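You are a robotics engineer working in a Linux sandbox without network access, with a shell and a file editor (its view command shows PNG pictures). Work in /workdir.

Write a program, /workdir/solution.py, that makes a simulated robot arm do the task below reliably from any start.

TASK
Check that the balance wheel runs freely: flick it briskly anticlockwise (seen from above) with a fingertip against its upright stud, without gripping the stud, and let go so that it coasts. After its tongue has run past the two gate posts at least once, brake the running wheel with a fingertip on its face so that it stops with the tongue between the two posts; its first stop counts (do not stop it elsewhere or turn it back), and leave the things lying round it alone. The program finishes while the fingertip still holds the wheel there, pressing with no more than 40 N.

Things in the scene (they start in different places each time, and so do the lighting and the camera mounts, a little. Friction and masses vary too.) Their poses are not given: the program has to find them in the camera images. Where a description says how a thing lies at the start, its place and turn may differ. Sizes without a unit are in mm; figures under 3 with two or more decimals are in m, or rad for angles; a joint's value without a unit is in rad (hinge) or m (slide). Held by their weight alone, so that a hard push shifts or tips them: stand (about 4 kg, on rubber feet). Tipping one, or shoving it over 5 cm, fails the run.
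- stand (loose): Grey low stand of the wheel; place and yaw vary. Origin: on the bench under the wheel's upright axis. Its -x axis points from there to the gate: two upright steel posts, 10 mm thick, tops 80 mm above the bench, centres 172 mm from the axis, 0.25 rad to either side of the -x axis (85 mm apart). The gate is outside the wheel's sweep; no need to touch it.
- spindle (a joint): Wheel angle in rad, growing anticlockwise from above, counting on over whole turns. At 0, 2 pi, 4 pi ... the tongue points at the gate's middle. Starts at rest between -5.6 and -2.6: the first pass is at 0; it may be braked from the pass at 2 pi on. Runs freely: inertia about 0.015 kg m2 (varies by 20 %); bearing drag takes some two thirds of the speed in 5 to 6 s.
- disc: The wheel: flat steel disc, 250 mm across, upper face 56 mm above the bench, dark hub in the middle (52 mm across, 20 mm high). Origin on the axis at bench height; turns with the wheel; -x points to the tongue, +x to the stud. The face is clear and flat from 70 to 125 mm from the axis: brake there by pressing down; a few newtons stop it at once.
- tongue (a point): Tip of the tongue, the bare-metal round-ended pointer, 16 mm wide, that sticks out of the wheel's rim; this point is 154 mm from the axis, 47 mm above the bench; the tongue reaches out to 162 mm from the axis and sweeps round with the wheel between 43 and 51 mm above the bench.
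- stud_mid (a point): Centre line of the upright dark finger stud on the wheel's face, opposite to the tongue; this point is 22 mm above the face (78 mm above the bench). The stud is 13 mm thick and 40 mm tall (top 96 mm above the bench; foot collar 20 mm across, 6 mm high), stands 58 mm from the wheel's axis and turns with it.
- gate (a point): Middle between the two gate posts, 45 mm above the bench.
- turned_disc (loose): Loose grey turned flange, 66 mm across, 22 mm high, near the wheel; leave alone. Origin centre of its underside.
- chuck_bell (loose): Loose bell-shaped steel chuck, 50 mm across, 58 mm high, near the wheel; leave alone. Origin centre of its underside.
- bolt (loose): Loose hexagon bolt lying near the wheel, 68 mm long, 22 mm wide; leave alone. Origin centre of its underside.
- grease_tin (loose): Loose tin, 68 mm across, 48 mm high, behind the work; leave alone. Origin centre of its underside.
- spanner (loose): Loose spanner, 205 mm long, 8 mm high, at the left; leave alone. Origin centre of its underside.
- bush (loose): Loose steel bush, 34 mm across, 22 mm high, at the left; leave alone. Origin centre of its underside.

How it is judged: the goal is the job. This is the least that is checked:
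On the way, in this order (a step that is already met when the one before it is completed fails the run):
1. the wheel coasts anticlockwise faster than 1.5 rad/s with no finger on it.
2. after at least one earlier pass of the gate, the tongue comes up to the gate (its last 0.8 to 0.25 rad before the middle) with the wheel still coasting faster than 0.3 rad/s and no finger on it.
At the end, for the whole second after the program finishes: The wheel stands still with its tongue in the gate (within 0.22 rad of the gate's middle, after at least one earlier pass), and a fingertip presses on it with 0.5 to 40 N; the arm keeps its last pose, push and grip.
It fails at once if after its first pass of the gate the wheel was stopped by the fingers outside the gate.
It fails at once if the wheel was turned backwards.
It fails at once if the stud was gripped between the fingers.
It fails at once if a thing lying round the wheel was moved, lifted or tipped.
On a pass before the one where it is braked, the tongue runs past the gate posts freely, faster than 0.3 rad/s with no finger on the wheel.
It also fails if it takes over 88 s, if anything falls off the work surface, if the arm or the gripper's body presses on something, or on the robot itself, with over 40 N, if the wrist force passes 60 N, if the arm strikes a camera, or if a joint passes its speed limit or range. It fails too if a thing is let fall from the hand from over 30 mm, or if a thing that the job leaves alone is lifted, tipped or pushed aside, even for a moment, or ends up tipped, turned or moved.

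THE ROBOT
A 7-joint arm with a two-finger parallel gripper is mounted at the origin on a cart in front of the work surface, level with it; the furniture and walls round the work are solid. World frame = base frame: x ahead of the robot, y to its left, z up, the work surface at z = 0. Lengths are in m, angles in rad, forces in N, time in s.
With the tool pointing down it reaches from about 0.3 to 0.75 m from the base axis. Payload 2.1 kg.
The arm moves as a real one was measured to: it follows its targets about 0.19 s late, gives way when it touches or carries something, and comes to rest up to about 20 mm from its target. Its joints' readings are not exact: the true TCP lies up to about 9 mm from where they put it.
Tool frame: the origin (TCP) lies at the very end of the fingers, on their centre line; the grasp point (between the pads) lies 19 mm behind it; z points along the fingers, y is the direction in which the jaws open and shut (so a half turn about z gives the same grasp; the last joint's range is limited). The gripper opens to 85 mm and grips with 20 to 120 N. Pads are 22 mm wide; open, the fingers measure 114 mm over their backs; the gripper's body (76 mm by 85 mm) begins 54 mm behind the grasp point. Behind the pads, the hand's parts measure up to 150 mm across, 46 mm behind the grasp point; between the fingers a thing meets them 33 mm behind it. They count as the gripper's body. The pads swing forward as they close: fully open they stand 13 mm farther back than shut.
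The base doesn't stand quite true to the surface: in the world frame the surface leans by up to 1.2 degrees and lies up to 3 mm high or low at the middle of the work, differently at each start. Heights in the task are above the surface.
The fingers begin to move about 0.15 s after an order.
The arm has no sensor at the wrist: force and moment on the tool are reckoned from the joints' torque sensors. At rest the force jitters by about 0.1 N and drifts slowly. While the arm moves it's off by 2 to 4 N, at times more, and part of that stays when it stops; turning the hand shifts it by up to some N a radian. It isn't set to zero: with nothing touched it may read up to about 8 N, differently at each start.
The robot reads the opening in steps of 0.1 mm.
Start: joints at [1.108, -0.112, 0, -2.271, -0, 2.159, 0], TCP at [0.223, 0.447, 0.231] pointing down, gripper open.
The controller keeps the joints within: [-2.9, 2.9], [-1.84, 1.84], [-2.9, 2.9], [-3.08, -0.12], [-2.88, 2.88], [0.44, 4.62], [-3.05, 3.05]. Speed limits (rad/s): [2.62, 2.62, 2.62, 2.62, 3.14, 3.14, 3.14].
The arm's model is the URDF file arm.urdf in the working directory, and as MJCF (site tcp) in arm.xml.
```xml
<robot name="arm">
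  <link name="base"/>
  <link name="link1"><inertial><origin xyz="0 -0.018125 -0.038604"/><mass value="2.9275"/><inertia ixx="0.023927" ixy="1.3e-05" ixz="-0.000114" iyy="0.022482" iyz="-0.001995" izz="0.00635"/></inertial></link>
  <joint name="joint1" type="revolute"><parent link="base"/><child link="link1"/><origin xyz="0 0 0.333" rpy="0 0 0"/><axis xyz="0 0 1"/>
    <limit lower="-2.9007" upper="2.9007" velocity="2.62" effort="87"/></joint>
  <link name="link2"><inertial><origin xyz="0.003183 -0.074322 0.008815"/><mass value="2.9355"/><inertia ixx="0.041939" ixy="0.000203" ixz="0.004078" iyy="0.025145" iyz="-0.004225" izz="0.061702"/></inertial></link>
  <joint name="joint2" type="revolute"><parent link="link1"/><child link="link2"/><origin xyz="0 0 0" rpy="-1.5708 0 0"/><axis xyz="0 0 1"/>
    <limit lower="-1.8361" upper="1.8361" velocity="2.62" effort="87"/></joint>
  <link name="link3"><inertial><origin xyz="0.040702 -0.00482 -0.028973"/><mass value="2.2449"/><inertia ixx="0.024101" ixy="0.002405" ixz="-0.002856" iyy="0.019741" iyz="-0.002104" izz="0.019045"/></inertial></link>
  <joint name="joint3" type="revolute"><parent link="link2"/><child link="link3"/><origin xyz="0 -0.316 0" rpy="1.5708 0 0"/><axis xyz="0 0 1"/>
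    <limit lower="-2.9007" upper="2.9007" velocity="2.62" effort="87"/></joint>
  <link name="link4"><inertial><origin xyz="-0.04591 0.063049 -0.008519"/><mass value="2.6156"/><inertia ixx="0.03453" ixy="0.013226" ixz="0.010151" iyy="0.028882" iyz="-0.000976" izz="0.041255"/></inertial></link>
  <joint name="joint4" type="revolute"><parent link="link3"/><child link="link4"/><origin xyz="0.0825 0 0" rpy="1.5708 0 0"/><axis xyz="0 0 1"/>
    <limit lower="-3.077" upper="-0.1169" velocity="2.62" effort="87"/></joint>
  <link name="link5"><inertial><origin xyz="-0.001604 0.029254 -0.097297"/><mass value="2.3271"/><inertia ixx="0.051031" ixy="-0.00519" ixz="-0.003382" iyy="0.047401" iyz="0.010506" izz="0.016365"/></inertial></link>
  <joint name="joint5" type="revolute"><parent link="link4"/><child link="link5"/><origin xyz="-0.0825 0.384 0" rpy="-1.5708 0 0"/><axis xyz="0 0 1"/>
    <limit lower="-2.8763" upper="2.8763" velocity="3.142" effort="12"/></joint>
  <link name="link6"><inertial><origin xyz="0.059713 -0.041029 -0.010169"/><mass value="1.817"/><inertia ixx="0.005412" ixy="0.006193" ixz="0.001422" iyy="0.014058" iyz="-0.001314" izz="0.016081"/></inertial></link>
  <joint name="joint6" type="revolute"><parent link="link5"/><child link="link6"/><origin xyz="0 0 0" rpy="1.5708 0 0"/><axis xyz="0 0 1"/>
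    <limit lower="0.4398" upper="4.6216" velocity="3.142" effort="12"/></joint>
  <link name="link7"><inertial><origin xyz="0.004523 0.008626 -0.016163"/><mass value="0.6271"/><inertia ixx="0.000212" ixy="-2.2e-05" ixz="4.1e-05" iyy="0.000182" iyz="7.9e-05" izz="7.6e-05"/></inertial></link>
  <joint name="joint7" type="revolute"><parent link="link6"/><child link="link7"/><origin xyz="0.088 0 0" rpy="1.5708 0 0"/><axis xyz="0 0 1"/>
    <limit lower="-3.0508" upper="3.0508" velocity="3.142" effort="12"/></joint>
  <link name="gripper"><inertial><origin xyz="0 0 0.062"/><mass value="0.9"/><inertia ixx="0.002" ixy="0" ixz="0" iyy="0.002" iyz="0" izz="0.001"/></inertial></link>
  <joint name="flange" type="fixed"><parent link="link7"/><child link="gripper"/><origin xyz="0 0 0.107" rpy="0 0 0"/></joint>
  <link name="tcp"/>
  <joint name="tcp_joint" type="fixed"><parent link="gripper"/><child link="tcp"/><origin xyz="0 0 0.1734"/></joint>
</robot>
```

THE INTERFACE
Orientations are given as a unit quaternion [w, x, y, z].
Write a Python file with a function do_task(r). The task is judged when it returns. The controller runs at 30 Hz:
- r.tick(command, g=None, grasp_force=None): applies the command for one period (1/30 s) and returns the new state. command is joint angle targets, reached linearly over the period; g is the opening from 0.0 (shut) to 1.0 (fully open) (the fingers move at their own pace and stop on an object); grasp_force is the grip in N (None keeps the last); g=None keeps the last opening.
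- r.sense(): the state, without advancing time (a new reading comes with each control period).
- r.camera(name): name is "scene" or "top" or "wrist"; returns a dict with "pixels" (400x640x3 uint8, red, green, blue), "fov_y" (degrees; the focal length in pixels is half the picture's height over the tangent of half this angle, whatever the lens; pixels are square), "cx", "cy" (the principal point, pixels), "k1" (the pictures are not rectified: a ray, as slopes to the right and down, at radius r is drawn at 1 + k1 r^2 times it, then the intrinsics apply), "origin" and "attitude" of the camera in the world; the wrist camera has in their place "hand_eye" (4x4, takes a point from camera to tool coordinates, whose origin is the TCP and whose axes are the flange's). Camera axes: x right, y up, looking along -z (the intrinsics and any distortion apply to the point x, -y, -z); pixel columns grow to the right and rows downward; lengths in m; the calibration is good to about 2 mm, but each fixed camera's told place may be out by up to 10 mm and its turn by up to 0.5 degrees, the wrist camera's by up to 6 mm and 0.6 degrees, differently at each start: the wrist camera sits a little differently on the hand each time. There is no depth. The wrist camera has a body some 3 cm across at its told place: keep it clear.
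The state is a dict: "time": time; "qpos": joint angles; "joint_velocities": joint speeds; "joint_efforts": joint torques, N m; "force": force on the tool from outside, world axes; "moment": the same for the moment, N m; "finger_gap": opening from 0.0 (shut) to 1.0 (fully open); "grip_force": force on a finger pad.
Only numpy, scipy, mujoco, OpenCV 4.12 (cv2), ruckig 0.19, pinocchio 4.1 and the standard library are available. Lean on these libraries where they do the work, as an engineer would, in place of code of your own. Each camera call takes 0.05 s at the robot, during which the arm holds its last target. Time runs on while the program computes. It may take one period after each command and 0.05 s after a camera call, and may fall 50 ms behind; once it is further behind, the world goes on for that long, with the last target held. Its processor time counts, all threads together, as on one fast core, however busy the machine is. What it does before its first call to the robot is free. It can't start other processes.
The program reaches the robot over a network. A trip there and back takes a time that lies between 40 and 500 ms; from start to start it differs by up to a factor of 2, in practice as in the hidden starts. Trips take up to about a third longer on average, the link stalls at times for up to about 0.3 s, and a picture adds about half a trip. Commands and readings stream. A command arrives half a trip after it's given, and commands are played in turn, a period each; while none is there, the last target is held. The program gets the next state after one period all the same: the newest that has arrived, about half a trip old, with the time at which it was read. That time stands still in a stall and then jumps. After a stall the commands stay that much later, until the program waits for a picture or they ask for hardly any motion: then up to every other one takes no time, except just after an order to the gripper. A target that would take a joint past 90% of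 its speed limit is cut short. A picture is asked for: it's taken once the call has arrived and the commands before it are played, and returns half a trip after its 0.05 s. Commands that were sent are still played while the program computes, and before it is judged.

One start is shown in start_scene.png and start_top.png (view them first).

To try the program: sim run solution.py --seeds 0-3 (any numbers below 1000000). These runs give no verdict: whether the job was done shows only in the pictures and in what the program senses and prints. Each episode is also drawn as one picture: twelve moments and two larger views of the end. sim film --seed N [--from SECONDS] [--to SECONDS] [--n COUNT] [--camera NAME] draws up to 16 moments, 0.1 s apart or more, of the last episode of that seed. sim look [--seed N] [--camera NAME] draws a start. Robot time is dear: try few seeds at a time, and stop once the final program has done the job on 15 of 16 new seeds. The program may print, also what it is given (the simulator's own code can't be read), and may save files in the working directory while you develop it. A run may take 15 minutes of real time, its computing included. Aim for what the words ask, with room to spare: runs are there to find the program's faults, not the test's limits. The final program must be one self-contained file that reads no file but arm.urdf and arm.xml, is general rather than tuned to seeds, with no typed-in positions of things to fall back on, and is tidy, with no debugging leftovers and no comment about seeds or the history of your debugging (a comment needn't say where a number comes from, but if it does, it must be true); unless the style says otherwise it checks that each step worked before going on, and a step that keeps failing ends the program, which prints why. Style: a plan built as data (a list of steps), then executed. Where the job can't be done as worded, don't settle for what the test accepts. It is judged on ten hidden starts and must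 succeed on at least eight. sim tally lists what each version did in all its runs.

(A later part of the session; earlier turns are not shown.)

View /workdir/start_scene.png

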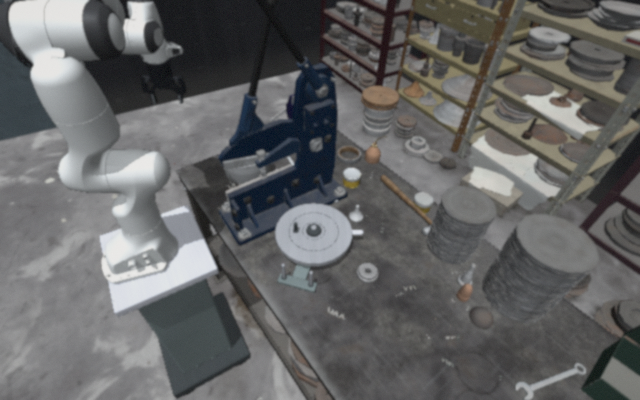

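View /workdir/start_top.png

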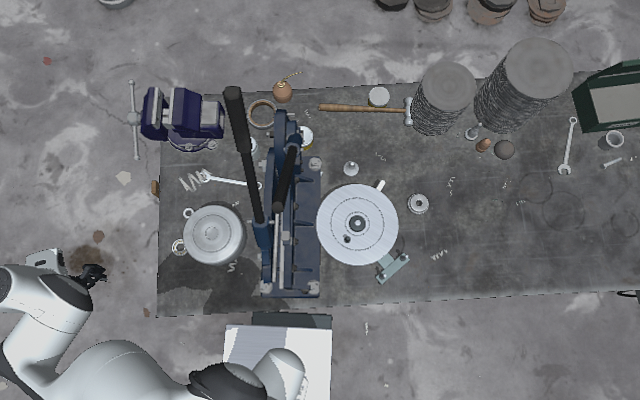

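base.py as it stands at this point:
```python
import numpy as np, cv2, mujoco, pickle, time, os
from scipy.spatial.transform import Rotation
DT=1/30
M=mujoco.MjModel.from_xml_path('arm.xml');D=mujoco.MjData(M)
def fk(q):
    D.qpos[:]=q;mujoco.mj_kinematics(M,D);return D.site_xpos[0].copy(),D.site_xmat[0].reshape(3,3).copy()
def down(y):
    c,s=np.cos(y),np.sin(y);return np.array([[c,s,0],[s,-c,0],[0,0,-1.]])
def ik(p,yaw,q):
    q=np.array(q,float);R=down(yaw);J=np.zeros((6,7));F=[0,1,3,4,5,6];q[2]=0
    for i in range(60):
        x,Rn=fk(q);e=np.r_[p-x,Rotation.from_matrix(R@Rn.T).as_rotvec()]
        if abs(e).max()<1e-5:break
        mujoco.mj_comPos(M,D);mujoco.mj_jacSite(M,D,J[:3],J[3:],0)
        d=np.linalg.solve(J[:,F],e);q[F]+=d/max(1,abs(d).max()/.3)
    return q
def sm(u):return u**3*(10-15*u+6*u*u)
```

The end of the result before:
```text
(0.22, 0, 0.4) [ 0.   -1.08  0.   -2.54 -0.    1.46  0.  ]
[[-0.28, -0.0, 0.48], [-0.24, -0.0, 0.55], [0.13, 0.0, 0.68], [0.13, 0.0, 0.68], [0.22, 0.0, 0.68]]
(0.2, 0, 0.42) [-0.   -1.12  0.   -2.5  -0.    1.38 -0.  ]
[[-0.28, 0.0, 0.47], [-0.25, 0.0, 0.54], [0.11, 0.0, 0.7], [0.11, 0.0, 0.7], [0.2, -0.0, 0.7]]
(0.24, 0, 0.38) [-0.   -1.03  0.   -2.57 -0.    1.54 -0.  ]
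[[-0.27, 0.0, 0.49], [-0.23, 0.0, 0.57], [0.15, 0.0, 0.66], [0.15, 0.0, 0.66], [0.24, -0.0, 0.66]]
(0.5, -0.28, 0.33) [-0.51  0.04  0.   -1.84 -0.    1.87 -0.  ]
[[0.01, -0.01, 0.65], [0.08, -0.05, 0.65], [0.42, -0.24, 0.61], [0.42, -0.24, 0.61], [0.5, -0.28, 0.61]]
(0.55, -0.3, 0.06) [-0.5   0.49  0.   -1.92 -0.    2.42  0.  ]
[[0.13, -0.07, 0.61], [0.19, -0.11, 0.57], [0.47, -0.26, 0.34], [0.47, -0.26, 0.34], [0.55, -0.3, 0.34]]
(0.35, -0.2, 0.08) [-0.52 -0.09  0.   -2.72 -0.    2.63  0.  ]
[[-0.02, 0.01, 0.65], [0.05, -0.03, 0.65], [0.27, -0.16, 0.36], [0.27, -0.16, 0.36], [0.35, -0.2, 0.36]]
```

```bash
cd /workdir; sim run probe2.py --seeds 0-1; ls d
```

```text
seed 0: ran (27.27 s)
  peaks (forces smoothed over 0.04 s; joint_speed as a share of its limit): {'wrist_N': 1.33, 'joint_speed': 0.58}
  printed:
    0.9076437
    [ 0.456 -0.3    0.056]
seed 1: ran (26.91 s)
  peaks (forces smoothed over 0.04 s; joint_speed as a share of its limit): {'wrist_N': 1.32, 'joint_speed': 0.56}
  printed:
    0.88336927
    [ 0.46  -0.252  0.056]
seed 0 drawn, picture: /workdir/pics/film_4_0.png
seed 1 drawn, picture: /workdir/pics/film_4_1.png
2 run
p2_0.456_-0.300.pkl
p2_0.460_-0.252.pkl
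probe_1799216660.pkl
```

```bash
cd /workdir; python3 -c "
from base import *
import glob
import matplotlib
" ; python3 -c "
from base import *
import glob
for k,f in enumerate(sorted(glob.glob('d/p2*'))):
  log,pics=pickle.load(open(f,'rb'))
  I=[p[1]['pixels'][...,::-1] for p in pics[2:]]
  cv2.imwrite(f'm{k}.png',np.vstack([np.hstack(I[2*k:2*k+2]) for k in range(3)]))
for i,(q,s) in enumerate(log):
  if i%3==0 and i>170:
    a=fk(q)[0];b=fk(s['qpos'])[0];print(i,round(s['time'],2),(a*1e3).round(1),((b-a)*1e3).round(1),((s['qpos']-q)*1e3).round(1),s['force'].round(1))
"
```

View /workdir/m0.png

View /workdir/m1.png

View /workdir/pics/film_4_1.png

```text
171 5.99 [ 403.2 -221.9  319.6] [-31.    8.8  10.9] [ -8.2 -98.6  -9.4 -61.5   0.  -41.6  -0. ] [-6.4 -2.1 -0.7]
174 6.09 [ 406.3 -222.8  317. ] [-22.8   6.    4.5] [ -4.4 -65.7  -9.2 -48.2   0.  -26.1  -0. ] [-3.8 -1.5 -1.3]
177 6.19 [ 407.3 -223.1  316.1] [-15.7   3.6  -1.2] [ -1.2 -37.2  -9.2 -35.9   0.  -13.4   0. ] [-5.5 -1.9 -1.9]
180 6.29 [ 407.4 -223.2  316. ] [-10.7   1.9  -5.1] [  1.  -16.9  -9.2 -26.3   0.   -5.4   0. ] [-6.1 -1.  -1.7]
183 6.39 [ 407.4 -223.2  316. ] [-8.1  1.  -6.7] [  2.   -6.7  -9.2 -20.1   0.   -2.6   0. ] [-6.5 -1.7 -1. ]
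186 6.49 [ 407.4 -223.2  316. ] [-7.2  0.6 -6.5] [  2.2  -4.   -9.2 -17.1   0.   -2.6  -0. ] [-5.5 -1.7 -1.6]
189 6.59 [ 407.4 -223.2  316. ] [-6.7  0.3 -5.7] [  2.2  -4.   -9.2 -15.4   0.   -2.6  -0. ] [-4.9 -1.4 -1.4]
192 6.69 [ 407.4 -223.2  316. ] [-6.4  0.1 -5.3] [  2.2  -4.   -9.2 -14.5   0.   -2.6  -0. ] [-4.9 -1.  -0.9]
195 6.79 [ 407.4 -223.2  316. ] [-6.3  0.1 -5.2] [  2.2  -4.   -9.2 -14.3   0.   -2.6   0. ] [-4.7 -1.2 -1.2]
198 6.89 [ 407.4 -223.2  316. ] [-6.3  0.1 -5.2] [  2.2  -4.   -9.2 -14.3   0.   -2.6   0. ] [-5.1 -1.3 -1.1]
201 6.99 [ 407.4 -223.2  316. ] [-6.3  0.1 -5.2] [  2.2  -4.   -9.2 -14.3   0.   -2.6  -0. ] [-4.9 -1.1 -1.3]
204 7.09 [ 407.4 -223.2  316. ] [-6.3  0.1 -5.2] [  2.2  -4.   -9.2 -14.3   0.   -2.6   0. ] [-4.8 -1.2 -1.2]
207 7.19 [ 407.4 -223.2  316. ] [-6.3  0.1 -5.2] [  2.2  -4.   -9.2 -14.3   0.   -2.6  -0. ] [-5.2 -1.2 -1. ]
210 7.44 [ 407.4 -223.2  316. ] [-6.3  0.1 -5.2] [  2.2  -4.   -9.2 -14.3   0.   -2.6   0. ] [-5.2 -1.3 -1.1]
213 7.54 [ 407.4 -223.2  316. ] [-6.3  0.1 -5.2] [  2.2  -4.   -9.2 -14.3   0.   -2.6   0. ] [-5.  -1.3 -1.2]
216 7.64 [ 407.4 -223.2  316. ] [-6.3  0.1 -5.2] [  2.2  -4.   -9.2 -14.3   0.   -2.6  -0. ] [-4.9 -1.4 -1.2]
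219 7.74 [ 407.4 -223.2  316. ] [-6.3  0.1 -5.1] [  2.2  -4.   -9.2 -14.3   0.   -2.6   0. ] [-4.8 -1.3 -1. ]
222 7.84 [ 407.4 -223.2  316. ] [-6.3  0.1 -5.1] [  2.2  -4.   -9.2 -14.3   0.   -2.6   0. ] [-4.9 -1.1 -1. ]
225 7.94 [ 407.4 -223.2  316. ] [-6.3  0.1 -5.1] [  2.2  -4.   -9.2 -14.3   0.   -2.6  -0. ] [-4.8 -1.3 -1. ]
228 8.04 [ 407.4 -223.2  316. ] [-6.3  0.1 -5.1] [  2.2  -4.   -9.2 -14.3   0.   -2.6   0. ] [-4.9 -1.6 -0.9]
231 8.14 [ 407.4 -223.2  316. ] [-6.3  0.1 -5.1] [  2.2  -4.   -9.2 -14.3   0.   -2.6  -0. ] [-4.7 -1.3 -0.9]
234 8.24 [ 407.4 -223.2  316. ] [-6.3  0.1 -5.1] [  2.2  -4.   -9.2 -14.3   0.   -2.6   0. ] [-4.9 -1.4 -0.9]
237 8.34 [ 407.4 -223.2  316. ] [-6.3  0.1 -5.1] [  2.2  -4.   -9.2 -14.3   0.   -2.6   0. ] [-4.5 -1.4 -0.9]
240 8.59 [ 407.4 -223.2  316. ] [-6.3  0.1 -5.1] [  2.2  -4.1  -9.2 -14.3   0.   -2.6   0. ] [-4.7 -1.3 -0.9]
243 8.69 [ 408.3 -223.7  315. ] [-7.2  0.6 -4.2] [  2.2  -7.7  -9.2 -15.4   0.   -5.2   0. ] [-4.9 -1.4 -0.9]
246 8.79 [ 411.7 -225.5  311.4] [-10.6   2.4  -0.5] [  2.2 -21.4  -9.2 -19.4   0.  -14.9   0. ] [-4.9 -1.1 -0.9]
249 8.89 [ 418.  -229.   304.2] [-16.9   5.9   6.6] [  2.2 -47.6  -9.2 -27.    0.  -33.3  -0. ] [-5.  -1.3 -0.7]
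252 8.99 [ 427.  -233.9  293.5] [-24.6  10.1  16.4] [  2.2 -82.7  -9.2 -38.1   0.  -54.8   0. ] [-5.3 -0.6 -1. ]
255 9.09 [ 437.7 -239.8  279.7] [-31.7  13.9  26.5] [   2.2 -118.    -9.2  -51.     0.   -73.     0. ] [-4.6 -2.1 -0.5]
258 9.19 [ 448.8 -245.8  264.3] [-36.4  16.5  34.5] [   2.3 -144.5   -9.2  -62.2    0.   -84.6   -0. ] [-5.1 -1.5  1.1]
261 9.29 [ 458.9 -251.4  248.8] [-37.7  17.1  38.7] [   2.4 -156.1   -9.2  -69.     0.   -87.3    0. ] [-5.7  0.6  0. ]
264 9.39 [ 467.1 -255.9  235. ] [-35.6  15.9  37.8] [   2.5 -150.4   -9.2  -70.     0.   -80.7   -0. ] [-5.4 -1.8 -0.9]
267 9.49 [ 473.  -259.1  224.6] [-30.9  13.3  31.6] [   2.6 -128.5   -9.2  -65.     0.   -66.1    0. ] [-3.9 -2.  -0.8]
270 9.59 [ 476.3 -260.9  218.4] [-24.7   9.8  21.3] [  2.7 -95.1  -9.2 -55.2   0.  -46.2   0. ] [-4.4 -1.  -0.5]
273 9.69 [ 477.4 -261.6  216.2] [-18.2   6.2   9.4] [  2.8 -57.6  -9.2 -42.6   0.  -25.4  -0. ] [-3.3 -1.2 -0.6]
276 9.79 [ 477.5 -261.6  216. ] [-12.9   3.2  -0.7] [  2.9 -25.7  -9.2 -30.6   0.   -9.4  -0. ] [-6.  -2.7 -1.3]
279 9.89 [ 477.5 -261.6  216. ] [-9.7  1.5 -6.1] [  3.   -7.   -9.2 -21.7   0.   -2.2  -0. ] [-5.6 -2.1 -2.2]
282 9.99 [ 477.5 -261.6  216. ] [-8.1  0.6 -7.2] [  3.   -0.3  -9.2 -16.3   0.   -1.3  -0. ] [-6.2 -2.6 -2.4]
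285 10.09 [ 477.5 -261.6  216. ] [-7.1  0.1 -6.2] [  3.1  -0.   -9.2 -13.5   0.   -1.3  -0. ] [-5.3 -2.2 -1.4]
288 10.19 [ 477.5 -261.6  216. ] [-6.3 -0.3 -5.3] [  3.2  -0.   -9.2 -11.5   0.   -1.3  -0. ] [-4.3 -2.2 -1.1]
291 10.29 [ 477.5 -261.6  216. ] [-6.  -0.4 -4.9] [  3.2  -0.   -9.2 -10.8   0.   -1.3   0. ] [-4.4 -2.6 -1.5]
294 10.39 [ 477.5 -261.6  216. ] [-6.  -0.4 -4.9] [  3.2   0.   -9.2 -10.7   0.   -1.3   0. ] [-4.7 -2.6 -1.7]
297 10.49 [ 477.5 -261.6  216. ] [-6.  -0.4 -4.9] [  3.2  -0.   -9.2 -10.7   0.   -1.3  -0. ] [-4.7 -2.5 -1.6]
300 10.73 [ 477.5 -261.6  216. ] [-6.  -0.4 -4.9] [  3.2  -0.   -9.2 -10.8   0.   -1.4  -0. ] [-4.5 -2.6 -1.5]
303 10.83 [ 478.1 -261.9  215.4] [-6.5 -0.2 -4.3] [  3.2  -2.4  -9.2 -12.    0.   -2.5   0. ] [-4.4 -2.8 -1.8]
306 10.93 [ 480.  -263.   212.9] [-8.4  0.9 -1.8] [  3.2 -11.7  -9.2 -17.    0.   -6.8   0. ] [-4.7 -2.7 -1.6]
309 11.03 [ 483.9 -265.1  207.9] [-12.4   3.1   3.2] [  3.2 -30.4  -9.2 -26.9   0.  -15.5  -0. ] [-4.4 -2.4 -1.5]
312 11.13 [ 489.9 -268.4  200. ] [-18.2   6.2  10.8] [  3.2 -58.3  -9.2 -42.    0.  -28.4   0. ] [-4.7 -2.5 -1.4]
315 11.23 [ 497.5 -272.5  189.2] [-24.1   9.5  19.8] [  3.2 -89.9  -9.2 -59.7   0.  -40.7   0. ] [-5.4 -3.3 -0.6]
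318 11.33 [ 506.1 -277.3  176. ] [-29.1  12.2  28.4] [   3.3 -118.7   -9.2  -76.6    0.   -50.3   -0. ] [-4.8 -2.2  0.1]
321 11.43 [ 515.1 -282.2  161. ] [-32.5  14.   35.2] [   3.4 -140.2   -9.2  -90.4    0.   -56.4    0. ] [-5.3 -2.3 -0.5]
324 11.53 [ 523.7 -286.9  145.2] [-33.8  14.7  39.5] [   3.4 -151.7   -9.2  -99.1    0.   -58.6   -0. ] [-4.4 -2.6 -0.2]
327 11.63 [ 531.4 -291.1  129.8] [-33.1  14.3  40.7] [   3.5 -152.4   -9.2 -101.9    0.   -56.9   -0. ] [-5.2 -2.  -0.8]
330 11.73 [ 537.6 -294.5  116. ] [-30.8  12.9  38.5] [   3.6 -142.5   -9.2  -98.4    0.   -51.6   -0. ] [-4.  -1.6 -1.9]
333 11.83 [ 542.3 -297.1  104.9] [-27.4  11.   33. ] [   3.6 -123.4   -9.2  -89.3    0.   -43.4   -0. ] [-4.7 -3.5  0.2]
336 11.93 [ 545.4 -298.8   97. ] [-23.2   8.6  24.9] [  3.7 -97.7  -9.2 -75.8   0.  -33.1  -0. ] [-4.3 -2.5 -0.5]
339 12.03 [ 547.1 -299.7   92.7] [-19.    6.2  15.4] [  3.7 -68.6  -9.2 -59.6   0.  -22.2   0. ] [-4.  -3.2 -0.9]
342 12.13 [ 547.7 -300.    91.1] [-15.    4.    6.1] [  3.8 -40.5  -9.2 -43.1   0.  -12.2  -0. ] [-4.4 -2.3 -1.1]
345 12.23 [ 547.7 -300.    91. ] [-11.9   2.3  -0.9] [  3.8 -18.8  -9.2 -29.2   0.   -5.5  -0. ] [-5.2 -1.1 -0.8]
348 12.33 [ 547.7 -300.    91. ] [-9.9  1.2 -4.3] [  3.8  -6.9  -9.2 -20.1   0.   -3.3  -0. ] [-4.6 -2.4 -0.2]
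351 12.43 [ 547.7 -300.    91. ] [-8.7  0.5 -4.7] [  3.9  -3.1  -9.2 -15.4   0.   -3.3  -0. ] [-5.4 -2.6  0.3]
354 12.53 [ 547.7 -300.    91. ] [-7.7  0.  -3.9] [  3.9  -3.   -9.1 -13.3   0.   -3.3  -0. ] [-5.4 -1.7  0.5]
357 12.63 [ 547.7 -300.    91. ] [-7.1 -0.2 -3.4] [  3.9  -3.   -9.1 -11.9   0.   -3.3  -0. ] [-5.5 -1.3  0.9]
360 12.73 [ 547.7 -300.    91. ] [-7.  -0.3 -3.2] [  3.9  -3.   -9.1 -11.6   0.   -3.3  -0. ] [-5.6 -1.2  0.8]
363 12.83 [ 547.7 -300.    91. ] [-7.  -0.3 -3.2] [  3.9  -3.   -9.1 -11.6   0.   -3.3  -0. ] [-5.7 -1.3  0.6]
366 12.93 [ 547.7 -300.    91. ] [-7.  -0.3 -3.2] [  3.9  -3.   -9.1 -11.6   0.   -3.3   0. ] [-5.7 -1.   0.6]
369 13.03 [ 547.7 -300.    91. ] [-7.  -0.3 -3.2] [  3.9  -3.   -9.1 -11.6   0.   -3.3  -0. ] [-5.5 -1.1  0.7]
372 13.13 [ 547.7 -300.    91. ] [-7.  -0.3 -3.2] [  3.9  -3.   -9.1 -11.6   0.   -3.3  -0. ] [-5.6 -1.4  0.9]
375 13.68 [ 547.7 -300.    91.6] [-7.  -0.3 -3.9] [  3.9  -1.9  -9.1 -11.8   0.   -2.   -0. ] [-5.7 -1.2  0.8]
378 13.78 [ 547.7 -300.    94. ] [-7.  -0.3 -6.2] [  3.9   2.1  -9.1 -12.5   0.    2.7  -0. ] [-5.5 -1.   0.6]
381 13.88 [ 547.7 -300.    94. ] [-6.8 -0.4 -6.1] [  3.9   2.1  -9.1 -12.2   0.    2.7  -0. ] [-5.6 -1.   0.5]
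384 13.97 [ 547.7 -300.    94. ] [-6.2 -0.7 -5.5] [  3.9   2.1  -9.1 -10.7   0.    2.7   0. ] [-5.5 -1.2  0.1]
387 14.07 [ 547.7 -300.    94. ] [-5.7 -1.  -5. ] [ 3.9  2.1 -9.1 -9.6  0.   2.7 -0. ] [-5.6 -0.8  0.1]
390 14.18 [ 547.7 -300.    94. ] [-5.5 -1.1 -4.9] [ 3.9  2.1 -9.1 -9.2  0.   2.7  0. ] [-5.5 -1.  -0. ]
393 14.28 [ 547.7 -300.    94. ] [-5.5 -1.1 -4.9] [ 3.9  2.1 -9.1 -9.2  0.   2.7 -0. ] [-5.5 -0.8 -0.2]
396 14.38 [ 547.7 -300.    94.6] [-5.5 -1.1 -5.5] [ 3.9  3.1 -9.1 -9.4  0.   3.9 -0. ] [-5.6 -0.9  0. ]
399 14.47 [ 547.7 -300.    97. ] [-5.5 -1.1 -7.9] [  3.9   7.   -9.1 -10.2   0.    8.7  -0. ] [-5.6 -1.  -0.2]
402 14.57 [ 547.7 -300.    97. ] [-5.4 -1.2 -7.7] [ 3.9  7.  -9.1 -9.9  0.   8.7 -0. ] [-5.5 -0.8 -0.3]
405 14.68 [ 547.7 -300.    97. ] [-4.7 -1.5 -7.1] [ 3.9  7.  -9.1 -8.3  0.   8.7 -0. ] [-5.2 -0.7 -0.5]
408 14.78 [ 547.7 -300.    97. ] [-4.2 -1.8 -6.6] [ 3.9  7.  -9.1 -7.1  0.   8.7 -0. ] [-5.1 -1.  -0.6]
411 14.88 [ 547.7 -300.    97. ] [-4.  -1.9 -6.4] [ 3.9  7.  -9.1 -6.8  0.   8.7  0. ] [-5.  -0.8 -0.5]
414 14.97 [ 547.7 -300.    97. ] [-4.  -1.9 -6.4] [ 3.9  7.  -9.1 -6.7  0.   8.7 -0. ] [-5.1 -0.8 -0.3]
417 15.07 [ 547.7 -300.    98.3] [-4.  -1.9 -7.7] [ 3.9  9.1 -9.1 -7.2  0.  11.2 -0. ] [-5.1 -0.6 -0.5]
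420 15.18 [ 547.7 -300.   103. ] [ -4.   -1.9 -12.4] [ 3.9 16.8 -9.1 -9.   0.  20.7 -0. ] [-5.2 -0.8 -0.3]
423 15.28 [ 547.7 -300.   103. ] [ -3.7  -2.1 -12.1] [ 3.9 16.8 -9.1 -8.2  0.  20.7 -0. ] [-5.7 -0.6 -1.3]
426 15.38 [ 547.7 -300.   103. ] [ -2.3  -2.8 -10.8] [ 4.  16.8 -9.1 -5.   0.  20.7 -0. ] [-4.9 -1.6 -0.7]
429 15.47 [ 547.7 -300.   103. ] [-1.2 -3.4 -9.8] [ 4.  16.8 -9.1 -2.6  0.  20.7 -0. ] [-4.6 -1.9 -0.8]
432 15.57 [ 547.7 -300.   103. ] [-0.9 -3.6 -9.4] [ 4.  16.8 -9.1 -1.8  0.  20.7 -0. ] [-4.7 -1.9 -1.2]
435 15.68 [ 547.7 -300.   103. ] [-0.8 -3.6 -9.4] [ 4.  16.8 -9.1 -1.7  0.  20.7 -0. ] [-4.9 -2.  -1.2]
438 15.78 [ 547.7 -300.   102.4] [-0.8 -3.6 -8.8] [ 4.  15.8 -9.1 -1.5  0.  19.4 -0. ] [-4.8 -1.8 -1.5]
441 15.88 [ 547.7 -300.   100. ] [-0.8 -3.6 -6.4] [ 4.  12.  -9.1 -0.5  0.  14.7 -0. ] [-4.9 -1.9 -1.5]
444 15.97 [ 547.7 -300.   100. ] [-0.8 -3.6 -6.4] [ 4.  12.  -9.1 -0.5  0.  14.7  0. ] [-5.  -1.8 -1.4]
447 16.07 [ 547.7 -300.   100. ] [-0.8 -3.6 -6.4] [ 4.  12.  -9.1 -0.5  0.  14.7  0. ] [-5.  -1.8 -1.3]
450 16.18 [ 547.7 -300.   100. ] [-0.8 -3.6 -6.4] [ 4.  12.  -9.1 -0.5  0.  14.7 -0. ] [-5.1 -2.1 -1.3]
453 16.27 [ 547.7 -300.   100. ] [-0.8 -3.6 -6.4] [ 4.  12.  -9.1 -0.5  0.  14.7 -0. ] [-5.1 -2.  -1.2]
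456 16.38 [ 547.7 -300.   100. ] [-0.8 -3.6 -6.4] [ 4.  12.  -9.1 -0.5  0.  14.7 -0. ] [-5.1 -2.  -1. ]
459 16.48 [ 547.7 -300.    98.7] [-0.8 -3.6 -5.1] [ 4.   9.9 -9.1 -0.1  0.  12.2 -0. ] [-5.2 -2.  -1.3]
462 16.57 [ 547.7 -300.    94. ] [-0.8 -3.6 -0.4] [ 4.   2.  -9.1  1.5  0.   2.7 -0. ] [-5.  -2.  -1.3]
465 16.68 [ 547.7 -300.    94. ] [-0.8 -3.6 -0.4] [ 4.   2.1 -9.1  1.5  0.   2.7  0. ] [-5.4 -2.1 -1.2]
468 16.77 [ 547.7 -300.    94. ] [-1.  -3.5 -1. ] [ 4.   2.9 -9.1  1.5  0.   2.7 -0. ] [-5.  -2.4 -1.3]
471 16.88 [ 547.7 -300.    94. ] [-1.3 -3.4 -1.6] [ 4.   4.  -9.1  1.5  0.   2.7 -0. ] [-5.1 -2.2 -1.3]
474 16.98 [ 547.7 -300.    94. ] [-1.4 -3.3 -2.1] [ 4.   4.7 -9.1  1.5  0.   2.7 -0. ] [-5.2 -2.3 -1.2]
477 17.07 [ 547.7 -300.    94. ] [-1.4 -3.3 -2.2] [ 4.   4.9 -9.1  1.5  0.   2.7 -0. ] [-5.2 -2.5 -1. ]
480 17.18 [ 547.7 -300.    93.4] [-1.4 -3.3 -1.6] [ 4.   3.9 -9.1  1.7  0.   1.4 -0. ] [-5.3 -2.2 -1. ]
483 17.27 [ 547.7 -300.    91. ] [-1.4 -3.3  0.8] [ 4.  -0.1 -9.1  2.5  0.  -3.3 -0. ] [-5.5 -2.  -0.4]
486 17.38 [ 547.7 -300.    91. ] [-1.5 -3.3  0.6] [ 4.   0.2 -9.1  2.5  0.  -3.3 -0. ] [-5.2 -2.2 -0.8]
489 17.48 [ 547.7 -300.    91. ] [-1.8 -3.1 -0.4] [ 4.   1.8 -9.1  2.5  0.  -3.3 -0. ] [-5.  -1.9 -0.4]
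492 17.57 [ 547.7 -300.    91. ] [-2.2 -2.9 -1.4] [ 4.   3.5 -9.1  2.5  0.  -3.3 -0. ] [-5.1 -2.  -0.7]
495 17.68 [ 547.7 -300.    91. ] [-2.4 -2.8 -2. ] [ 4.   4.4 -9.1  2.5  0.  -3.3 -0. ] [-5.2 -2.  -0.7]
498 17.77 [ 547.7 -300.    91. ] [-2.4 -2.8 -2.1] [ 4.   4.6 -9.1  2.5  0.  -3.3 -0. ] [-4.9 -1.6 -0.6]
501 17.88 [ 547.7 -300.    91. ] [-2.4 -2.8 -2.1] [ 4.   4.6 -9.1  2.5  0.  -3.2  0. ] [-5.1 -1.9 -0.7]
504 17.98 [ 547.8 -300.1   92.8] [-2.5 -2.7 -3.9] [ 4.   7.3 -9.1  1.6  0.   0.4 -0. ] [-5.1 -1.7 -0.5]
507 18.07 [ 548.  -300.2   98.6] [-2.7 -2.6 -9.7] [ 4.  16.4 -9.1 -1.3  0.  12.3 -0. ] [-5.  -1.5 -0.4]
510 18.18 [ 548.2 -300.3  108.3] [ -2.9  -2.5 -19.4] [ 4.  31.4 -9.1 -6.1  0.  32.2 -0. ] [-5.  -1.8 -0.6]
513 18.27 [ 548.2 -300.3  119.8] [ -2.6  -2.6 -30.6] [  4.   49.2  -9.1 -11.2   0.   55.8  -0. ] [-4.9 -1.5 -1.1]
516 18.38 [ 548.  -300.2  130.5] [ -0.5  -3.8 -38.3] [  4.   63.3  -9.1 -13.    0.   77.3  -0. ] [-5.5 -1.6 -1.3]
519 18.48 [ 547.8 -300.1  137.8] [  1.7  -5.  -38.3] [  4.   65.5  -9.1 -10.6   0.   81.7  -0. ] [-5.5 -2.3 -2.3]
522 18.57 [ 547.7 -300.   140.7] [  2.9  -5.6 -30.4] [ 4.  54.5 -9.1 -5.2  0.  67.8 -0. ] [-4.1 -1.9 -3. ]
525 18.68 [ 547.7 -300.   141. ] [  3.4  -5.8 -19.3] [ 4.  37.2 -9.1 -0.7  0.  48.5 -0. ] [-3.3 -2.5 -1.2]
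528 18.77 [ 547.7 -300.   141. ] [  3.2  -5.7 -11. ] [ 4.  22.8 -9.1  0.3  0.  35.4 -0. ] [-4.1 -2.3 -2.3]
531 18.88 [ 547.7 -300.   141. ] [ 3.  -5.5 -7.3] [ 4.  16.1 -9.1  0.3  0.  29.6  0. ] [-4.2 -2.8 -1.4]
534 18.98 [ 547.7 -300.   141. ] [ 2.8 -5.4 -7. ] [ 4.  15.4 -9.1  0.3  0.  28.3  0. ] [-4.  -3.3 -1.7]
537 19.07 [ 547.7 -300.   141. ] [ 2.6 -5.3 -7.1] [ 4.  15.4 -9.1  0.3  0.  27.5  0. ] [-3.8 -3.6 -1.5]
540 19.18 [ 547.7 -300.1  141. ] [ 2.5 -5.3 -7.1] [ 4.1 15.3 -9.1  0.2  0.  27.4  0.1] [-3.9 -3.5 -1.4]
543 19.27 [ 548.  -302.6  141.1] [ 2.2 -2.8 -7.1] [ 7.4 11.4 -9.1 -6.   0.  29.6  3.3] [-3.8 -3.6 -1.8]
546 19.38 [ 548.9 -311.3  141.2] [ 1.3  5.9 -7.3] [ 18.8  -2.2  -9.1 -27.5   0.   37.4  14.7] [-3.8 -3.6 -1.6]
549 19.48 [ 550.  -326.6  141.5] [ 0.2 21.3 -7.6] [ 38.7 -26.   -9.1 -65.2   0.   51.3  34.7] [-3.6 -3.4 -1.7]
552 19.57 [ 550.6 -346.4  141.6] [-0.5 39.9 -7. ] [  62.7  -56.5   -9.1 -111.6    0.    67.4   60.3] [-3.6 -2.2 -2.1]
555 19.68 [ 550.3 -366.9  141.5] [-0.5 53.6 -4.7] [  79.5  -83.5   -9.1 -148.     0.    77.7   82.4] [-5.7 -0.7 -0.4]
558 19.77 [ 549.3 -384.2  141.3] [-0.1 56.1 -1.9] [  81.6  -95.6   -9.4 -160.4    0.    79.4   86.9] [-4.5 -1.1 -1.8]
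561 19.88 [ 548.2 -395.3  141.1] [-0.5 46.8 -0.1] [  68.6  -89.1  -10.2 -146.4    0.    73.2   75.5] [-3.9 -2.  -1.8]
564 19.98 [ 547.7 -399.7  141. ] [-2.2 30.  -0.2] [  46.2  -67.7  -11.1 -113.2    0.    61.7   54.6] [-4.9 -2.7 -0.9]
567 20.07 [ 547.7 -400.   141. ] [-4.  13.2 -1.7] [ 24.  -42.  -11.3 -76.3   0.   49.9  34.2] [-5.6 -3.2 -1.7]
570 20.18 [ 547.7 -400.   141. ] [-4.6  3.  -3.7] [ 11.1 -22.5 -11.3 -50.4   0.   42.5  22.5] [-5.  -2.2 -0.9]
573 20.27 [ 547.7 -400.   141. ] [-3.6 -0.3 -5.2] [  8.  -11.6 -11.3 -36.7   0.   38.7  19.3] [-5.  -2.3 -1.5]
576 20.38 [ 547.7 -400.   141. ] [-2.5 -0.6 -5.7] [  8.   -7.3 -10.8 -30.9   0.   36.6  19.3] [-5.  -1.6 -2.1]
579 20.48 [ 547.7 -400.   141. ] [-2.3 -0.8 -5.4] [  8.   -6.6 -10.8 -28.9   0.   35.1  19.3] [-4.8 -1.6 -2.1]
582 20.57 [ 547.7 -400.   141. ] [-2.1 -0.9 -5. ] [  8.   -6.6 -10.8 -27.7   0.   34.1  19.3] [-4.7 -2.1 -2. ]
585 20.68 [ 547.7 -400.   141. ] [-2.  -1.  -4.8] [  8.   -6.6 -10.8 -27.2   0.   33.6  19.3] [-4.5 -2.5 -1.6]
588 20.77 [ 547.7 -400.1  141. ] [-1.9 -1.  -4.7] [  8.1  -6.5 -10.8 -26.9   0.   33.5  19.4] [-4.8 -2.5 -1.4]
591 20.88 [ 545.2 -400.4  141.1] [ 0.5 -0.7 -4.9] [ 10.6  -1.  -10.8 -18.3   0.   30.3  21.8] [-4.7 -2.7 -1.7]
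594 20.98 [ 536.7 -401.3  141.5] [ 9.   0.3 -5.2] [ 19.2  18.4 -10.8  11.9   0.   19.5  30.5] [-4.5 -2.6 -1.6]
597 21.07 [ 521.7 -402.5  142. ] [24.   1.5 -5.7] [ 34.4  52.3 -10.8  64.9   0.    0.4  45.1] [-4.7 -2.8 -1.5]
600 21.18 [ 502.  -403.2  142.2] [42.9  1.4 -6.2] [ 52.3  95.8 -10.8 132.4   0.  -24.   61.6] [-2.7 -2.4 -1.4]
603 21.27 [ 481.4 -402.8  142.1] [57.4 -1.  -8.1] [ 64.5 137.1 -10.8 192.5   0.  -49.2  72.5] [-3.  -0.6 -1.4]
606 21.38 [ 463.9 -401.7  141.7] [ 60.2  -4.8 -10.1] [ 65.  157.9 -10.8 220.2   0.  -69.3  72.9] [-3.3 -2.3 -1.1]
609 21.48 [ 452.5 -400.6  141.2] [ 52.3  -9.3 -10.7] [ 54.  151.4 -11.  207.8   0.  -71.1  62.6] [-4.5 -1.9 -0.5]
612 21.57 [ 448.1 -400.1  141. ] [ 36.6 -11.8 -10. ] [ 36.2 122.7 -11.2 164.    0.  -59.4  46. ] [-3.8 -2.2 -0.8]
615 21.68 [ 447.7 -400.   141. ] [ 20.1 -11.3  -8.8] [ 19.7  86.5 -11.2 111.1   0.  -44.3  30.5] [-5.6 -3.  -0.8]
618 21.77 [ 447.7 -400.   141. ] [ 9.4 -8.7 -7.5] [ 11.4  58.3 -11.2  71.5   0.  -33.5  22.4] [-3.1 -1.9 -1.3]
621 21.88 [ 447.7 -400.   141. ] [ 5.  -5.5 -6.4] [ 10.4  41.8 -11.1  49.2   0.  -27.3  20.8] [-3.9 -1.3 -0.7]
624 21.98 [ 447.7 -400.   141. ] [ 3.3 -4.  -6.1] [ 10.4  34.8 -11.1  39.4   0.  -23.9  20.7] [-5.2 -2.3 -1.9]
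627 22.07 [ 447.7 -400.   141. ] [ 2.7 -3.5 -6.4] [ 10.4  33.3 -11.1  36.1   0.  -21.9  20.6] [-4.3 -2.2 -1.4]
630 22.18 [ 447.7 -400.   141. ] [ 2.6 -3.3 -6.9] [ 10.4  33.3 -11.1  34.9   0.  -20.7  20.6] [-4.6 -2.3 -1.6]
633 22.27 [ 447.7 -400.   141. ] [ 2.5 -3.3 -7. ] [ 10.4  33.3 -11.1  34.4   0.  -20.3  20.6] [-4.3 -2.7 -1.1]
636 22.38 [ 447.7 -400.   141. ] [ 2.5 -3.3 -7. ] [ 10.3  33.3 -11.1  34.5   0.  -20.2  20.5] [-4.6 -2.8 -1.2]
639 22.48 [ 448.  -397.4  141.1] [ 2.2 -5.9 -7.1] [  6.8  37.4 -11.1  40.3   0.  -21.9  17. ] [-4.5 -2.4 -1.3]
642 22.57 [ 448.9 -388.6  141.3] [  1.3 -14.8  -7.4] [ -5.4  51.6 -11.1  60.7   0.  -28.    4.8] [-4.8 -2.2 -1. ]
645 22.68 [ 450.  -373.   141.6] [  0.2 -29.9  -7.9] [-26.7  76.1 -10.6  95.    0.  -38.  -16.6] [-4.7 -2.7 -0.9]
648 22.77 [ 450.6 -353.1  141.8] [ -0.2 -46.3  -8.7] [-50.4 103.8  -9.8 132.6   0.  -48.5 -44. ] [-3.7 -3.5 -0.4]
651 22.88 [ 450.3 -332.7  141.7] [  1.5 -57.4  -9.4] [-66.2 124.9  -9.3 160.    0.  -55.8 -72.4] [-4.2 -2.6 -0.1]
654 22.98 [ 449.3 -315.6  141.4] [  4.9 -58.6  -9.6] [-67.8 131.8  -8.5 167.4   0.  -57.6 -85.7] [-5.3 -3.9 -1.4]
657 23.07 [ 448.2 -304.7  141.2] [  8.3 -48.9  -9.3] [-54.4 121.7  -7.2 151.8   0.  -53.2 -77.4] [-4.7 -1.6 -0.4]
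660 23.18 [ 447.7 -300.4  141. ] [ 10.  -32.1  -8.7] [-31.5  98.   -5.6 118.2   0.  -44.  -56.8] [-3.6 -1.7 -1.4]
663 23.27 [ 447.7 -300.   141. ] [  9.2 -15.7  -8. ] [ -9.4  70.3  -4.6  80.4   0.  -34.  -36.1] [-4.1 -1.5 -0.4]
666 23.38 [ 447.7 -300.   141. ] [ 6.9 -6.  -7.1] [  2.7  49.3  -4.5  53.    0.  -26.9 -24.8] [-4.2 -2.5 -1.1]
669 23.48 [ 447.7 -300.   141. ] [ 4.3 -2.9 -6.4] [  4.7  37.4  -4.6  38.3   0.  -23.  -22.3] [-4.2 -1.9 -0.8]
672 23.57 [ 447.7 -300.   141. ] [ 3.1 -2.2 -6.1] [  4.7  32.8  -4.7  32.5   0.  -21.  -22.3] [-3.7 -1.5 -1.1]
675 23.68 [ 447.7 -300.   141. ] [ 2.9 -2.1 -6.2] [  4.7  32.2  -4.7  31.1   0.  -19.9 -22.3] [-3.8 -1.9 -1.2]
678 23.77 [ 447.7 -300.   141. ] [ 2.8 -2.  -6.4] [  4.7  32.2  -4.7  30.6   0.  -19.3 -22.3] [-3.5 -1.6 -1.1]
681 23.88 [ 447.7 -300.   141. ] [ 2.8 -2.  -6.4] [  4.7  32.2  -4.7  30.4   0.  -19.1 -22.3] [-3.3 -1.7 -1.1]
684 23.98 [ 447.8 -300.1  141. ] [ 2.7 -2.  -6.4] [  4.6  32.1  -4.7  30.3   0.  -19.  -22.4] [-3.3 -1.9 -1.4]
687 24.07 [ 450.3 -300.3  141.2] [ 0.2 -1.8 -6.6] [  2.4  26.4  -4.7  21.9   0.  -16.4 -24.6] [-3.6 -1.9 -1.3]
690 24.18 [ 459.3 -301.1  141.6] [-8.8 -1.  -7.1] [ -5.5   6.4  -4.7  -7.1   0.   -7.2 -32.4] [-3.5 -1.8 -1. ]
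693 24.27 [ 475.  -302.2  142.3] [-24.3  -0.   -7.6] [-19.2 -28.6  -4.7 -58.1   0.    9.4 -45.6] [-3.7 -1.6 -1. ]
696 24.38 [ 495.  -302.7  142.6] [-43.2   0.5  -7.3] [ -35.7  -73.4   -4.7 -122.1    0.    30.7  -60.5] [-5.  -1.1 -1.9]
699 24.48 [ 515.4 -302.4  142.4] [-56.4   0.1  -3.9] [ -46.9 -114.9   -4.7 -175.5    0.    51.9  -70.4] [-6.1 -1.9 -2.4]
702 24.57 [ 532.3 -301.5  141.8] [-57.6  -1.3   0.6] [ -47.5 -134.5   -4.7 -197.2    0.    69.6  -70.8] [-5.3 -2.  -0.8]
705 24.68 [ 543.1 -300.5  141.3] [-48.6  -1.7   3.2] [ -38.2 -125.6   -4.7 -181.7    0.    73.2  -62. ] [-5.7 -1.3 -0.2]
708 24.77 [ 547.4 -300.1  141. ] [-33.3  -0.6   3. ] [ -22.8  -93.9   -4.7 -137.9    0.    63.8  -47.6] [-4.8 -2.2 -0.9]
711 24.88 [ 547.7 -300.   141. ] [-17.7   0.6   0.4] [ -8.1 -55.5  -4.7 -88.    0.   51.7 -33.9] [-3.5 -2.9 -0.3]
714 24.98 [ 547.7 -300.   141. ] [-7.7  1.  -2.8] [  0.4 -26.3  -4.7 -52.9   0.   43.7 -26. ] [-4.  -1.9 -2. ]
717 25.07 [ 547.7 -300.   141. ] [-3.3  0.2 -5.4] [  2.7 -10.   -4.7 -34.7   0.   39.6 -23.6] [-3.6 -1.8 -1.4]
720 25.18 [ 547.7 -300.   141. ] [-2.  -0.5 -6.3] [  2.7  -3.8  -4.7 -27.4   0.   37.3 -23.6] [-3.5 -1.3 -0.4]
723 25.27 [ 547.7 -300.   141. ] [-1.7 -0.7 -5.9] [  2.7  -3.   -4.7 -25.1   0.   35.4 -23.6] [-4.2 -1.2 -0.2]
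726 25.38 [ 547.7 -300.   141. ] [-1.4 -0.9 -5.4] [  2.7  -3.   -4.7 -23.6   0.   34.2 -23.5] [-4.4 -1.2 -1.1]
729 25.48 [ 547.7 -300.   141. ] [-1.2 -0.9 -5.2] [  2.7  -3.   -4.7 -23.    0.   33.7 -23.5] [-4.2 -1.1 -0.8]
Traceback (most recent call last):
  File "<string>", line 4, in <module>
    import matplotlib
ModuleNotFoundError: No module named 'matplotlib'
```

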